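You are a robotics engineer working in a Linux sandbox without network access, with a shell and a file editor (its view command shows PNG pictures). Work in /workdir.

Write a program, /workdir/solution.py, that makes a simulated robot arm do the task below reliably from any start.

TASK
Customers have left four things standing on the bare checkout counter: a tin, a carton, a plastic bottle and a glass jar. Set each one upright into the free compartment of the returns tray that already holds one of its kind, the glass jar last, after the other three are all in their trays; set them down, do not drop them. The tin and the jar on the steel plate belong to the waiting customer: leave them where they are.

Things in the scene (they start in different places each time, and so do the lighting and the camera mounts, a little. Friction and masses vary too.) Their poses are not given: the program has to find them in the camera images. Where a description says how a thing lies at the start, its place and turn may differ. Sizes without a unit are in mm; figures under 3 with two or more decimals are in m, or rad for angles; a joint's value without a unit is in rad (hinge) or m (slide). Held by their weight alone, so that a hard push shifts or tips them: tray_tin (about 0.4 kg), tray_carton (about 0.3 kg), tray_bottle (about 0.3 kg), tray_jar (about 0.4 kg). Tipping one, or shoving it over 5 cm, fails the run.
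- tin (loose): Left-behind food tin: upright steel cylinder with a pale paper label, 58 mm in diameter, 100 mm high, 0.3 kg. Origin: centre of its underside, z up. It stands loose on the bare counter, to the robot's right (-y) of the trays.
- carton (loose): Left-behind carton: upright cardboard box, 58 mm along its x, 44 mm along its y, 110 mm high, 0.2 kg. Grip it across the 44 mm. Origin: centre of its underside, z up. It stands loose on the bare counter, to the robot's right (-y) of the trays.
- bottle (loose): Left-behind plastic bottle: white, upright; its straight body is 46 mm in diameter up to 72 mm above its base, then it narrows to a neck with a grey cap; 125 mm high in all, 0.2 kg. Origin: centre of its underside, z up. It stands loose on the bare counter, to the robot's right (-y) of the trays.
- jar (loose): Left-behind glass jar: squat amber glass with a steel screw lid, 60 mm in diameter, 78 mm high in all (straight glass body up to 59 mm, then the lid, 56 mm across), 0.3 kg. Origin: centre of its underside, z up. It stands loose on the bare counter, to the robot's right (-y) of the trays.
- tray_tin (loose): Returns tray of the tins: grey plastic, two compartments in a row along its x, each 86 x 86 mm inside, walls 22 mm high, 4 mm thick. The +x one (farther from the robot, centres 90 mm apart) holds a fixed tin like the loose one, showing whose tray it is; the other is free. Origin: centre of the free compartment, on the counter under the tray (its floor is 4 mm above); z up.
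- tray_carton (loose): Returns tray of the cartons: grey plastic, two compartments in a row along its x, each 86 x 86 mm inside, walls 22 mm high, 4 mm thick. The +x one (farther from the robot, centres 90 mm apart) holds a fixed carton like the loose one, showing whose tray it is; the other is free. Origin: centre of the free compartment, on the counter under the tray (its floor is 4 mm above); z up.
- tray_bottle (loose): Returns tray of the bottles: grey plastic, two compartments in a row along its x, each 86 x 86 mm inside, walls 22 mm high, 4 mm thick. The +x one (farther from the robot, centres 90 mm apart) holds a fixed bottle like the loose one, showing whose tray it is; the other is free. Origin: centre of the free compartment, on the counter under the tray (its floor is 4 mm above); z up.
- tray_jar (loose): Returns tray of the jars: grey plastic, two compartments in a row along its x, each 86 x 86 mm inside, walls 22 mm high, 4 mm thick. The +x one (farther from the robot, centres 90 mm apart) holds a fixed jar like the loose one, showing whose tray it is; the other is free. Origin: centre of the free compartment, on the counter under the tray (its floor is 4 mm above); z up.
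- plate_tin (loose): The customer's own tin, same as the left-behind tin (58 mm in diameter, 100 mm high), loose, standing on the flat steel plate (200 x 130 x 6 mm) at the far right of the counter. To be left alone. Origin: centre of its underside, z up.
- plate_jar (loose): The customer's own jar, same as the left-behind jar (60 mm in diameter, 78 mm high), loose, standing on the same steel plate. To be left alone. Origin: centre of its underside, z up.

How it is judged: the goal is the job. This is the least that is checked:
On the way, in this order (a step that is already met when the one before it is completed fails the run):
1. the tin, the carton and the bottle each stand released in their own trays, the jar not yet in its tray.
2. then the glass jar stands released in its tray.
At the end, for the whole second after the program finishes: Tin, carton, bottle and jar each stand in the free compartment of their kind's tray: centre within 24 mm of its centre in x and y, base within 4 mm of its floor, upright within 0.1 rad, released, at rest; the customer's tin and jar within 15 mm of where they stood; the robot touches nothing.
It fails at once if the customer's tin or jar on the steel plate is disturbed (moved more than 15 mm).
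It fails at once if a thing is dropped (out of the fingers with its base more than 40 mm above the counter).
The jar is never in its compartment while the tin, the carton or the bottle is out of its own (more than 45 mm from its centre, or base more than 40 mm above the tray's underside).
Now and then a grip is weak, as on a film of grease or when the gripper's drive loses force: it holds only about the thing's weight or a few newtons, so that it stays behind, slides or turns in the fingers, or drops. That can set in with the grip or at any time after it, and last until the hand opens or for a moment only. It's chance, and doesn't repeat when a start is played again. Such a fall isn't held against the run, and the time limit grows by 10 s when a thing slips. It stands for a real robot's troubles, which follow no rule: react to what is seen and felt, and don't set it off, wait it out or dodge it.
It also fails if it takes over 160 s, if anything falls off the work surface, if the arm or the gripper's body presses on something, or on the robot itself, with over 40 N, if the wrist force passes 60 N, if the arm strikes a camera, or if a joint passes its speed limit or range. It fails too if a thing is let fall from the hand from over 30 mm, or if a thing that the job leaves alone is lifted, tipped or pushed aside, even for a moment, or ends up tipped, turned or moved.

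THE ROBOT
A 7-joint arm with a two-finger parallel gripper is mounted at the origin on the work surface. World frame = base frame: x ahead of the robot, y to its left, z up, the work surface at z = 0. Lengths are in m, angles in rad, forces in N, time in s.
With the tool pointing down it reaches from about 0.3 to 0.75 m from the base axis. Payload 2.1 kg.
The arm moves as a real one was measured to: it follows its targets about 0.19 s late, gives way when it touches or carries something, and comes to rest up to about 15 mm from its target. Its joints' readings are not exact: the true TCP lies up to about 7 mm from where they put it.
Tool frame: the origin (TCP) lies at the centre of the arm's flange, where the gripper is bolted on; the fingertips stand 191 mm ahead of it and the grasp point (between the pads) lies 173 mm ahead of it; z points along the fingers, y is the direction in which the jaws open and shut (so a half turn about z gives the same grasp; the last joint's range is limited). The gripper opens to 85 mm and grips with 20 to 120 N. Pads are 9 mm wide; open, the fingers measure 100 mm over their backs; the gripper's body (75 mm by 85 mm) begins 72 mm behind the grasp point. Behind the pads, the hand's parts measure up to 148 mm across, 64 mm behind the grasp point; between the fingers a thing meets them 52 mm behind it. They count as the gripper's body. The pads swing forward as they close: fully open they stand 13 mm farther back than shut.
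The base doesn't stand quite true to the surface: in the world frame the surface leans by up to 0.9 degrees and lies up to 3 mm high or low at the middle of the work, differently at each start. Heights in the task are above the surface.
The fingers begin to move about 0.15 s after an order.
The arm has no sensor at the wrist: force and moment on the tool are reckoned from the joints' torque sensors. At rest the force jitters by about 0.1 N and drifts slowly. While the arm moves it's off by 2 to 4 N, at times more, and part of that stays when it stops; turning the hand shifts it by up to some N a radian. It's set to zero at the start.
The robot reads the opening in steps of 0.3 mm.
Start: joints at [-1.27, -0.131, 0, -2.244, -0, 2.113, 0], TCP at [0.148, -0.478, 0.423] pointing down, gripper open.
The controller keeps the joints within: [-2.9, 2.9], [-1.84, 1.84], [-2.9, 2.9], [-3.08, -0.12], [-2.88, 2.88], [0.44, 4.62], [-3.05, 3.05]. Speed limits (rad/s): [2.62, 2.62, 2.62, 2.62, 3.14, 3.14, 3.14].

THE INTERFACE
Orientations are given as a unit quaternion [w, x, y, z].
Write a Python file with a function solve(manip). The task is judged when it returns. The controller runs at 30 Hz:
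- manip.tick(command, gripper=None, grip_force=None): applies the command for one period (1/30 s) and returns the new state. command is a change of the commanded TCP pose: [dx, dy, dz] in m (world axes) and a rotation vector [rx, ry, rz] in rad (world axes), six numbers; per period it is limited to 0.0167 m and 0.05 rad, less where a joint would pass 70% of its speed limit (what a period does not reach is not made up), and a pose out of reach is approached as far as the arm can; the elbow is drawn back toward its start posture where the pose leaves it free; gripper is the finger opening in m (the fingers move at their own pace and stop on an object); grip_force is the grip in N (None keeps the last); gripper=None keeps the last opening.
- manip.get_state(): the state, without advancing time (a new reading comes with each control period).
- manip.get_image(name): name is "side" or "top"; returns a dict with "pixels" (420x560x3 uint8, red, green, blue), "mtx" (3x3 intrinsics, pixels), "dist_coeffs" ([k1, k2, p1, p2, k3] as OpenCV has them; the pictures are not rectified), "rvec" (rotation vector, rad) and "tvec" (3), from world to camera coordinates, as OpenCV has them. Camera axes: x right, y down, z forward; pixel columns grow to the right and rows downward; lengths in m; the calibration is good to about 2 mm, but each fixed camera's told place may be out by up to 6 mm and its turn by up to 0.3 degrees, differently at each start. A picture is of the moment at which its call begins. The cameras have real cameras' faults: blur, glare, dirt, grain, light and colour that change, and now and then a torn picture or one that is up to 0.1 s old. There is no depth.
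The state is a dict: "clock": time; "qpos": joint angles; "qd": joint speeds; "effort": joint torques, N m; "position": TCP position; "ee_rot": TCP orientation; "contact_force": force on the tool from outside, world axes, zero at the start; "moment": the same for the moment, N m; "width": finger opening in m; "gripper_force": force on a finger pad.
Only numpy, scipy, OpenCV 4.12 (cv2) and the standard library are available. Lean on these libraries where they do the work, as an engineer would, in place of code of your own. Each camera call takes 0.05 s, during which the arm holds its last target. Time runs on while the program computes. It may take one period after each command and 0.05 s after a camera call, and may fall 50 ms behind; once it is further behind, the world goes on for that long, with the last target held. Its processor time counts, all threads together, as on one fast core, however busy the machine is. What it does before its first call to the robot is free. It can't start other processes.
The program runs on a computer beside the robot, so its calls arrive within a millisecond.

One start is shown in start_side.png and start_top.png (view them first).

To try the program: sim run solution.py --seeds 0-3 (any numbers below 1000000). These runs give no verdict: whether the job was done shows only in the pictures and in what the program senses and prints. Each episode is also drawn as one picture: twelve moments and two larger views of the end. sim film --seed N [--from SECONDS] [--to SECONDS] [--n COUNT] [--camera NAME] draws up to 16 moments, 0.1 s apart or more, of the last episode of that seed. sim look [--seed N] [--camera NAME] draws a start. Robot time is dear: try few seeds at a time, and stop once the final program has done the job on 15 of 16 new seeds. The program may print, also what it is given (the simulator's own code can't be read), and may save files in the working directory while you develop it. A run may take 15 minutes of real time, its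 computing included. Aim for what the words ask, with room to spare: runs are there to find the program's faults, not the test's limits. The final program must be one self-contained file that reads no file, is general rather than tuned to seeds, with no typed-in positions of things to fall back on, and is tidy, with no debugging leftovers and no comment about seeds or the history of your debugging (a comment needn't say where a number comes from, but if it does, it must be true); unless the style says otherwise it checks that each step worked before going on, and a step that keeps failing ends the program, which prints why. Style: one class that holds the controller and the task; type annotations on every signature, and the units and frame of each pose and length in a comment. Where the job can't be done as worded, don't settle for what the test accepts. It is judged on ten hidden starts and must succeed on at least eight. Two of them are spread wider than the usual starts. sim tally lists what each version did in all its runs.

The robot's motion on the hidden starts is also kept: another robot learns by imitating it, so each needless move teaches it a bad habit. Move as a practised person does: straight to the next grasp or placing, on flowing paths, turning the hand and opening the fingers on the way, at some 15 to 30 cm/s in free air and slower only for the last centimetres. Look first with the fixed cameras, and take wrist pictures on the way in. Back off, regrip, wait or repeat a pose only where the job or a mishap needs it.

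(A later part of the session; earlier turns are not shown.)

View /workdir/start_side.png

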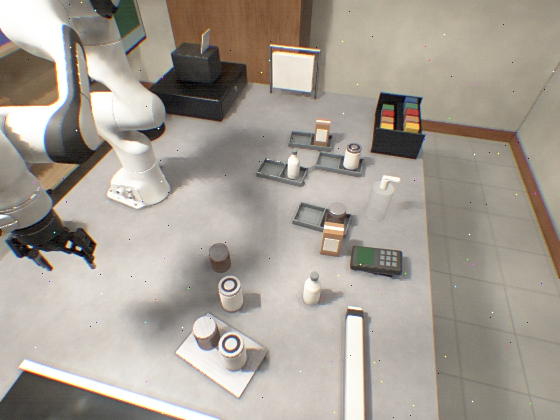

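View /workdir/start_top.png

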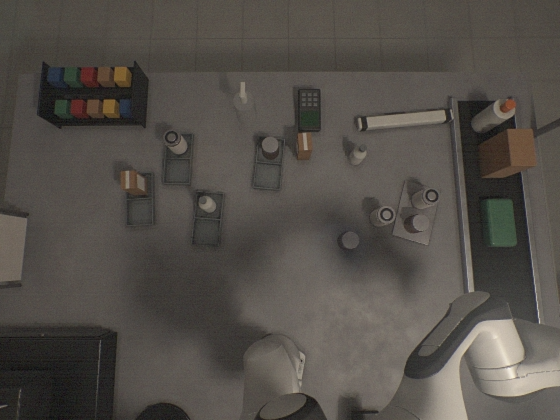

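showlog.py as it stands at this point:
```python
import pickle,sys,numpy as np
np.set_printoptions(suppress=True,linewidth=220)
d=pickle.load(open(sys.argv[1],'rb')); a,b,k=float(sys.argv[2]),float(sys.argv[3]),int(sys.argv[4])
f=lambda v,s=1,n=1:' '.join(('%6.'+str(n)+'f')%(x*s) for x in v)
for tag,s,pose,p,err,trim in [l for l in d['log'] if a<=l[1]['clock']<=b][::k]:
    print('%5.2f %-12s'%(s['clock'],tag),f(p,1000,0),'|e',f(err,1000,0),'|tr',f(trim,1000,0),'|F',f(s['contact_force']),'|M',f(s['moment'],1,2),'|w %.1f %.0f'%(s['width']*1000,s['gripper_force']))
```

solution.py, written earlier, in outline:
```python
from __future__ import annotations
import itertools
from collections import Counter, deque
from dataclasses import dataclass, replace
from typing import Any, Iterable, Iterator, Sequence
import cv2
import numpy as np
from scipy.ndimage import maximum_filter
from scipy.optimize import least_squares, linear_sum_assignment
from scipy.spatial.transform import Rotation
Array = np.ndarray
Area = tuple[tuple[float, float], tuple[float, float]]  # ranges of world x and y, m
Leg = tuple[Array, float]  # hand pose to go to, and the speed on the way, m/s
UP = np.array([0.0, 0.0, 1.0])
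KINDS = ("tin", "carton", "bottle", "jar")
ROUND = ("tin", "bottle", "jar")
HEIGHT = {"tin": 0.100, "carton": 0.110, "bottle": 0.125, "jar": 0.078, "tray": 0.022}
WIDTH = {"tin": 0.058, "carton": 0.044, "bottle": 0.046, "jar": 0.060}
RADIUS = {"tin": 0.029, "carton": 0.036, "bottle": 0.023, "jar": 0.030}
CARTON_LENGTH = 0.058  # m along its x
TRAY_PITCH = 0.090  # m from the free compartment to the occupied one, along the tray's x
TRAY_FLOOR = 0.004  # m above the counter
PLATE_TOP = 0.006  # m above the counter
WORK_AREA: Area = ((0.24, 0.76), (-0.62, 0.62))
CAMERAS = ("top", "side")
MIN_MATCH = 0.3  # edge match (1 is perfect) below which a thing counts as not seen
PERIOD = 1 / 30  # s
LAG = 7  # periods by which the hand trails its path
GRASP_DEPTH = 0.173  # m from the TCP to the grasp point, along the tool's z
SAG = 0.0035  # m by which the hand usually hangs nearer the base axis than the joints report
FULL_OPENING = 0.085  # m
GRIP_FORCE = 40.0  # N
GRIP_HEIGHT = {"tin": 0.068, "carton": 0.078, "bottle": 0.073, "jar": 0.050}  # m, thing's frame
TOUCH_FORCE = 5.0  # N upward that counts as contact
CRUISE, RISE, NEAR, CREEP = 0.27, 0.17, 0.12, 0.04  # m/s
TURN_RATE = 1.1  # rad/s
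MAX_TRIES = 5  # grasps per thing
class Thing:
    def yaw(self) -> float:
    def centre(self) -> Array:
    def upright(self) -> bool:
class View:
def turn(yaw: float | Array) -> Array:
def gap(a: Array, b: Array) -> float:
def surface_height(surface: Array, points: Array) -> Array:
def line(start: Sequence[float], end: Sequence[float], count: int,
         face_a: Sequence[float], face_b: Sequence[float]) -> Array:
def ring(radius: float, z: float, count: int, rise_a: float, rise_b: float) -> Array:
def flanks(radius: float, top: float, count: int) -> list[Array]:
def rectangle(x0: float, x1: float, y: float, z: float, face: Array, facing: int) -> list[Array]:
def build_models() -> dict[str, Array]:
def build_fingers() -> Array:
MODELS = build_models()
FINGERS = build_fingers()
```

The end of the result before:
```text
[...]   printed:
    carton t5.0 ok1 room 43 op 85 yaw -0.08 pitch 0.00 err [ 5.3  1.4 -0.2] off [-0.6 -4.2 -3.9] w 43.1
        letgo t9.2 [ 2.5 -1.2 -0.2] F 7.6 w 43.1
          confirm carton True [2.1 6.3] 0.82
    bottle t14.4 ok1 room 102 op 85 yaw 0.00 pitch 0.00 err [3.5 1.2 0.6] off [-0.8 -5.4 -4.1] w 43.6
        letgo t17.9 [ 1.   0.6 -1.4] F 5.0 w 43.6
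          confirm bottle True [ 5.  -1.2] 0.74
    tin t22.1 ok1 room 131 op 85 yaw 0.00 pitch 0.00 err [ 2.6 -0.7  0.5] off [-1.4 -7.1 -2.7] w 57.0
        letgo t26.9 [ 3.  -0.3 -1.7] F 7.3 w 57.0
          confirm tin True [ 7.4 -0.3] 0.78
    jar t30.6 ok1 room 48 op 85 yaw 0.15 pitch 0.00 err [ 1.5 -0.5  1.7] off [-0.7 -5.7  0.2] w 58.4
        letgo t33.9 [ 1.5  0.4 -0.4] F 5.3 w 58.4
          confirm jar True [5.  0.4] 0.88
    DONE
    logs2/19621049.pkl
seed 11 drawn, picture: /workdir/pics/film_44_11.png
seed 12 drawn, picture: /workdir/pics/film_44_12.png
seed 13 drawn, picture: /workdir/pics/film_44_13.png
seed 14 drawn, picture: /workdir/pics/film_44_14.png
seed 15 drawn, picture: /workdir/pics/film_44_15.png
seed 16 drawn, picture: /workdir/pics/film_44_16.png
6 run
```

```bash
cd /workdir; cat > t5.py <<'E'
import sys,pickle,glob
from solution import *
np.set_printoptions(suppress=True,precision=1)
ims=[]
for f in sys.argv[1:]:
    d=pickle.load(open(f,'rb')); print(f,(d['errors']*1000).ravel())
    for tag,s,n,fr in d['pics']:
        if n=='side' and 'pick' in tag:
            v=corrected(make_view([fr]),d['errors'][1]); r=Rotation.from_quat(s['ee_rot'],scalar_first=True).as_matrix(); p=s['position']+r[:,2]*.173; p[:2]-=SAG*p[:2]/np.hypot(*p[:2])
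            sh,sc=finger_shift(v,p,r); print('  ',tag,round(s['clock'],1),sh*np.linalg.norm(p-v.eye)/.332,round(sc,2))
            c=project(v,p); im=cv2.resize(cv2.getRectSubPix(np.ascontiguousarray(fr['pixels'][...,::-1]),(75,75),tuple(c-(0,10))),None,fx=5,fy=5,interpolation=cv2.INTER_CUBIC)
            m=np.zeros((375,375),np.uint8)
            for q in (project(v,p+FINGERS@r.T)+sh-c+(0,10)+37.5)*5: cv2.fillConvexPoly(m,cv2.convexHull(np.int32(q)),255)
            cv2.drawContours(im,cv2.findContours(m,cv2.RETR_LIST,1)[0],-1,(0,0,255),1); ims.append(im)
while len(ims)%5: ims.append(ims[0]*0)
cv2.imwrite('/tmp/z.png',np.vstack([np.hstack(ims[j:j+5]) for j in range(0,len(ims),5)]))
E
python3 t5.py logs2/19515542.pkl logs2/19621049.pkl logs2/19618836.pkl;  python3 showlog.py logs2/19621049.pkl 20.2 27 3 | cut -c1-170
```

View /tmp/z.png

```text
logs2/19515542.pkl [-2.1 -0.2  0.2 -0.6  1.8  0.9  2.1  0.2 -0.6 -0.2 -1.2 -2. ]
   bottle pick 2.7 [-10.4   0. ] 0.88
   bottle pick 3.8 [-0.8  1.6] 0.86
   tin pick 13.0 [0.  2.9] 0.82
   carton pick 20.2 [0. 0.] 0.77
   jar pick 29.0 [0.  5.7] 0.79
logs2/19621049.pkl [ 0.8  1.4  0.1 -0.6 -1.2  2.1 -0.8 -1.4 -1.2  0.7  1.1 -1.2]
   carton pick 3.5 [-3.1  4.7] 0.77
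   carton pick 4.4 [-1.6 10.6] 0.74
   bottle pick 13.9 [-2.9  8.7] 0.81
   tin pick 21.6 [-4.4  8.8] 0.8
   jar pick 30.1 [-1.7 -4.2] 0.69
logs2/19618836.pkl [-0.  -0.8  0.3 -1.4  0.1 -0.7  0.   0.8  0.1  0.6 -0.2  0.5]
   tin pick 3.2 [ 5.4 15.4] 0.49
   tin pick 4.0 [-4.   2.4] 0.61
   carton pick 11.0 [-4.7 -0.8] 0.72
   bottle pick 17.3 [-3.6 -1.4] 0.71
   jar pick 26.5 [-4.5  0.7] 0.73
20.22 tin pick        405   -224    158 |e      2     12      1     -9     -9     16 |tr     -0      0      0     -0     -0      0 |F    2.3    1.6   -0.9 |M   0.41  -0.4
20.32 tin pick        393   -247    158 |e      4     10     -1     -9     -4     15 |tr     -0      0      0     -0     -0      0 |F    2.2    0.3    0.5 |M   0.08  -0.3
20.42 tin pick        380   -270    157 |e      6      8     -1     -9      0     14 |tr     -0      0      0     -0     -0      0 |F    1.6    1.8    0.2 |M   0.36  -0.2
20.52 tin pick        367   -293    156 |e      8      7     -1     -6      1     12 |tr     -0      0      0     -0     -0      0 |F    1.2    1.0   -0.2 |M   0.27  -0.2
20.62 tin pick        356   -316    154 |e      9      5     -1     -1     -1     10 |tr      0      0      0     -0     -0      0 |F    0.9    1.1    1.2 |M   0.26  -0.1
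20.72 tin pick        348   -334    150 |e      7      2     -0      3     -3      8 |tr      0     -0     -0     -0     -0      0 |F    1.1    0.3    0.9 |M   0.19  -0.2
20.82 tin pick        344   -344    142 |e      5     -0      0      4     -3      7 |tr      0     -0     -0      0     -0      1 |F    0.2    0.5    0.7 |M   0.26  -0.0
20.92 tin pick        344   -348    131 |e      4     -0      1      4     -4      6 |tr      1     -0     -1      1     -1      2 |F    1.6    0.6    1.2 |M   0.11  -0.1
21.02 tin pick        346   -348    118 |e      1     -1      2      3     -6      3 |tr      2     -0     -1      2     -2      3 |F    0.9    0.8    1.2 |M   0.11  -0.0
21.12 tin pick        349   -347    105 |e     -1     -1      2      2     -8      1 |tr      2     -1     -2      2     -3      3 |F    1.3    1.6    0.6 |M   0.27  -0.1
21.22 tin pick        351   -347     93 |e     -3     -1      3      2     -9     -1 |tr      1     -1     -2      3     -5      3 |F    2.8    1.2    0.6 |M   0.13  -0.4
21.32 tin pick        350   -348     83 |e     -2     -1      3      0    -10     -1 |tr      1     -1     -2      3     -7      3 |F    1.8    1.2   -0.2 |M   0.27  -0.3
21.42 tin pick        349   -349     75 |e     -1      0      3     -1    -10      0 |tr      0     -1     -2      3     -9      3 |F    1.2    0.6   -0.9 |M   0.21  -0.2
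21.52 tin pick        348   -349     71 |e     -0      1      3     -1    -10      1 |tr      0     -1     -1      3    -11      3 |F    2.1    0.3   -0.1 |M   0.08  -0.3
21.62 tin pick        348   -350     69 |e      0      1      1     -1     -8      1 |tr      0     -1     -1      2    -13      3 |F    1.7    1.3    0.1 |M   0.26  -0.2
21.82 tin pick        348   -351     71 |e     -1      3     -1     -1     -5      0 |tr      0     -0     -1      2    -14      3 |F    1.6    1.6    0.0 |M   0.35  -0.2
21.92 tin pick        349   -351     70 |e     -1      2     -1     -1     -4     -1 |tr      0      0     -1      2    -15      3 |F    1.3    1.7   -0.1 |M   0.40  -0.2
22.02 tin pick        349   -349     69 |e     -2      1      0     -2     -3     -3 |tr     -0      1     -1      2    -15      3 |F    0.3    1.2   -0.0 |M   0.25   0.0
22.12 tin pick        350   -349     70 |e     -2      1      0     -1      1     -4 |tr     -0      1     -1      1    -16      2 |F    2.4    1.4    0.1 |M   0.35  -0.5
22.22 tin carry       350   -349     70 |e     -2      0      0     -2      1     -3 |tr     -1      1     -1      1    -16      2 |F    1.5    1.8   -1.2 |M   0.32  -0.1
22.32 tin carry       350   -348     69 |e     -2      0      0     -3      2     -2 |tr     -1      1     -1      1    -15      1 |F    1.3    2.2    3.9 |M   0.40  -0.0
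22.42 tin carry       350   -349     70 |e     -2      0      0     -3      3     -2 |tr     -2      1     -1      0    -15      1 |F    1.2    1.4    1.1 |M   0.29  -0.1
22.52 tin carry       350   -349     70 |e     -2      0      1     -4      4     -1 |tr     -2      1     -1     -1    -14      0 |F    1.0    0.9   -3.2 |M   0.28  -0.2
22.62 tin carry       350   -349     71 |e     -2      1      5     -2      8     -0 |tr     -2      1     -0     -1    -13      0 |F    0.8    1.3   -4.1 |M   0.38  -0.1
22.72 tin carry       351   -350     77 |e     -3      1      8      0     11     -4 |tr     -3      1      2     -1    -11     -0 |F    1.2    1.5   -3.6 |M   0.43  -0.2
22.82 tin carry       352   -346     88 |e     -4     -1      9     -2      9     -5 |tr     -3      1      3     -1     -9     -1 |F    0.6    0.2   -3.1 |M   0.22  -0.1
22.92 tin carry       355   -336    100 |e     -7     -3      6     -3     10     -3 |tr     -3      1      3     -1     -7     -1 |F    1.0   -0.6   -1.6 |M   0.05  -0.1
23.02 tin carry       360   -318    108 |e     -9     -4      3     -3     12     -2 |tr     -2      1      2     -1     -5     -1 |F    1.5   -0.6   -0.8 |M  -0.03  -0.2
23.12 tin carry       364   -290    110 |e    -10     -6      2     -6      9     -4 |tr     -2      1      2     -1     -3     -1 |F    1.8    0.7   -2.0 |M   0.25  -0.3
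23.22 tin carry       366   -259    108 |e     -9    -10      4    -13      1     -6 |tr     -1      0      1     -1     -3     -0 |F    2.2   -0.1   -0.8 |M  -0.20  -0.2
23.32 tin carry       368   -228    107 |e     -8    -14      7    -17     -9     -9 |tr     -1      0      1     -0     -2     -0 |F    2.7    1.0   -3.2 |M   0.26  -0.6
23.42 tin carry       370   -201    107 |e     -7    -15      7    -16    -14    -11 |tr     -1      0      1     -0     -1     -0 |F    2.7    0.1   -1.3 |M  -0.06  -0.4
23.52 tin carry       373   -176    108 |e     -6    -13      7    -11    -17    -12 |tr     -1      0      1     -0     -1     -0 |F    1.5   -0.0   -2.8 |M   0.09  -0.3
23.62 tin carry       375   -151    110 |e     -6    -11      6     -4    -18    -14 |tr     -0      0      0     -0     -1     -0 |F    2.3    0.7   -2.7 |M   0.22  -0.5
23.72 tin carry       378   -125    111 |e     -6    -10      5     -1    -16    -15 |tr     -0      0      0     -0     -1     -0 |F    1.9    1.0   -1.6 |M   0.16  -0.2
23.82 tin carry       381    -97    112 |e     -6    -11      5     -0    -15    -15 |tr     -0      0      0     -0     -1     -0 |F    2.9    0.7   -2.6 |M   0.20  -0.6
23.92 tin carry       384    -69    113 |e     -6    -12      5      0    -13    -16 |tr     -0     -0      0     -0     -1     -0 |F    1.4    0.9   -3.0 |M   0.30  -0.3
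24.02 tin carry       387    -42    114 |e     -6    -12      5      1    -10    -16 |tr     -0     -0      0     -0     -1     -0 |F    1.4    0.6   -1.6 |M   0.12  -0.1
24.12 tin carry       389    -16    114 |e     -4    -12      5      2     -9    -15 |tr     -0     -0      0     -0     -0     -0 |F    1.9   -0.5   -2.7 |M  -0.10  -0.4
24.22 tin carry       390     10    114 |e     -2    -11      6      4     -8    -15 |tr     -0     -0      0     -0     -0     -0 |F    1.8    1.3   -3.1 |M   0.37  -0.3
24.32 tin carry       391     36    116 |e      0    -10      5      7     -2    -15 |tr     -0     -0      0      0     -0     -0 |F    1.9    0.1   -3.0 |M   0.09  -0.3
24.42 tin carry       394     62    119 |e      0     -9      2     10      8    -14 |tr     -0     -0      0      0     -0     -0 |F    1.3    2.2   -2.9 |M   0.56  -0.2
24.52 tin carry       398     88    122 |e     -0     -9      0      8     16    -13 |tr     -0     -0      0      0     -0     -0 |F    0.7    0.6   -2.3 |M   0.13  -0.1
24.62 tin carry       401    116    123 |e     -0    -10     -1      2     20    -10 |tr     -0     -0      0      0      0     -0 |F    0.9    1.1   -1.9 |M   0.23  -0.1
24.72 tin carry       403    144    124 |e      1    -11     -0     -6     17     -8 |tr     -0     -0      0      0      0     -0 |F    3.9    0.3   -1.7 |M   0.00  -0.6
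24.82 tin carry       405    171    125 |e      1    -11     -0     -9     15     -7 |tr      0     -0      0      0      0     -0 |F    2.0    1.2   -2.2 |M   0.27  -0.3
24.92 tin carry       408    197    125 |e      2    -10     -0     -9     13     -7 |tr      0     -0      0     -0      0     -0 |F    1.4    1.2   -2.0 |M   0.24  -0.2
25.02 tin carry       411    224    126 |e      2    -10     -0    -10     13     -7 |tr      0     -0      0     -0      0     -0 |F    0.8   -0.4   -2.2 |M  -0.10  -0.0
25.12 tin carry       414    250    128 |e      2    -10     -1    -11     12     -7 |tr      0     -0      0     -0      0     -0 |F    1.9    1.2   -2.2 |M   0.23  -0.2
25.22 tin carry       417    277    129 |e      3     -9     -1    -12     11     -8 |tr      0     -0      0     -0      0     -0 |F    1.4    0.6   -2.7 |M   0.17  -0.2
25.32 tin carry       419    304    130 |e      3    -10     -2    -13     10     -8 |tr      0     -0     -0     -0      0     -0 |F    0.3    0.7   -2.2 |M   0.14  -0.0
25.42 tin carry       421    330    130 |e      4     -9     -1    -15      8     -9 |tr      0     -0     -0     -0      0     -0 |F    0.8    0.9   -1.6 |M   0.12  -0.0
25.52 tin carry       423    351    128 |e      5     -6      1    -18      6     -9 |tr      0     -0     -0     -0      0     -0 |F    3.2    2.8   -2.3 |M   0.53  -0.7
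25.62 tin carry       425    363    120 |e      5     -3      3    -18      2     -8 |tr      0     -0     -0     -1      0     -0 |F    2.3    3.0   -0.5 |M   0.44  -0.3
25.72 tin carry       425    366    109 |e      5      0      5     -8     -9     -7 |tr      1     -0      0     -3     -0     -2 |F    2.0    2.3   -1.3 |M   0.35  -0.3
25.82 tin carry       426    363     98 |e      5      3      5      1    -19     -4 |tr      2      0      0     -4     -3     -3 |F    0.7    1.6   -2.9 |M   0.34  -0.1
25.92 tin carry       428    362     89 |e      3      5      6      4    -20     -2 |tr      3      1      1     -3     -7     -3 |F    1.9    0.6   -2.5 |M   0.11  -0.3
26.02 tin carry       429    362     84 |e      2      4      6      2    -16     -1 |tr      4      2      2     -3    -11     -4 |F    2.6    0.7   -2.6 |M   0.21  -0.4
26.12 tin carry       430    363     82 |e      1      3      4      2    -12     -1 |tr      4      3      3     -2    -14     -4 |F    2.2    1.4   -2.6 |M   0.35  -0.4
26.22 tin carry       429    365     80 |e      1      1      2      2     -8     -2 |tr      4      3      3     -2    -16     -4 |F    2.5    1.3   -2.7 |M   0.37  -0.5
26.32 tin carry       430    366     78 |e      1      0      0      2     -5     -2 |tr      4      3      3     -2    -17     -5 |F    3.4    1.8   -2.2 |M   0.42  -0.6
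26.42 tin carry       430    366     75 |e      1      0     -0      3     -3     -3 |tr      4      3      3     -1    -18     -5 |F    1.3    2.1   -2.8 |M   0.56  -0.3
26.52 tin carry       431    366     70 |e     -0      0     -0      3     -1     -2 |tr      5      4      3     -1    -18     -6 |F    1.1    1.5   -2.9 |M   0.43  -0.2
26.62 tin carry       433    366     70 |e     -2      0     -3      2      4     -1 |tr      4      4      2      0    -18     -6 |F   -0.4    0.7    4.7 |M   0.47   0.4
26.72 tin open        434    366     70 |e     -0     -0      0      3      7     -2 |tr      4      4      2      1    -17     -6 |F   -0.0    0.6    9.2 |M   0.14   0.4
26.82 tin open        434    367     70 |e     -1     -1     -0      4     10     -2 |tr      4      3      2      1    -16     -6 |F    3.1    2.1   -0.4 |M   0.36  -0.5
26.92 jar pick        436    366     70 |e     -2      0     -0      6     12     -1 |tr      4      3      2      2    -14     -7 |F    4.1    2.3    1.2 |M   0.42  -0.7
```

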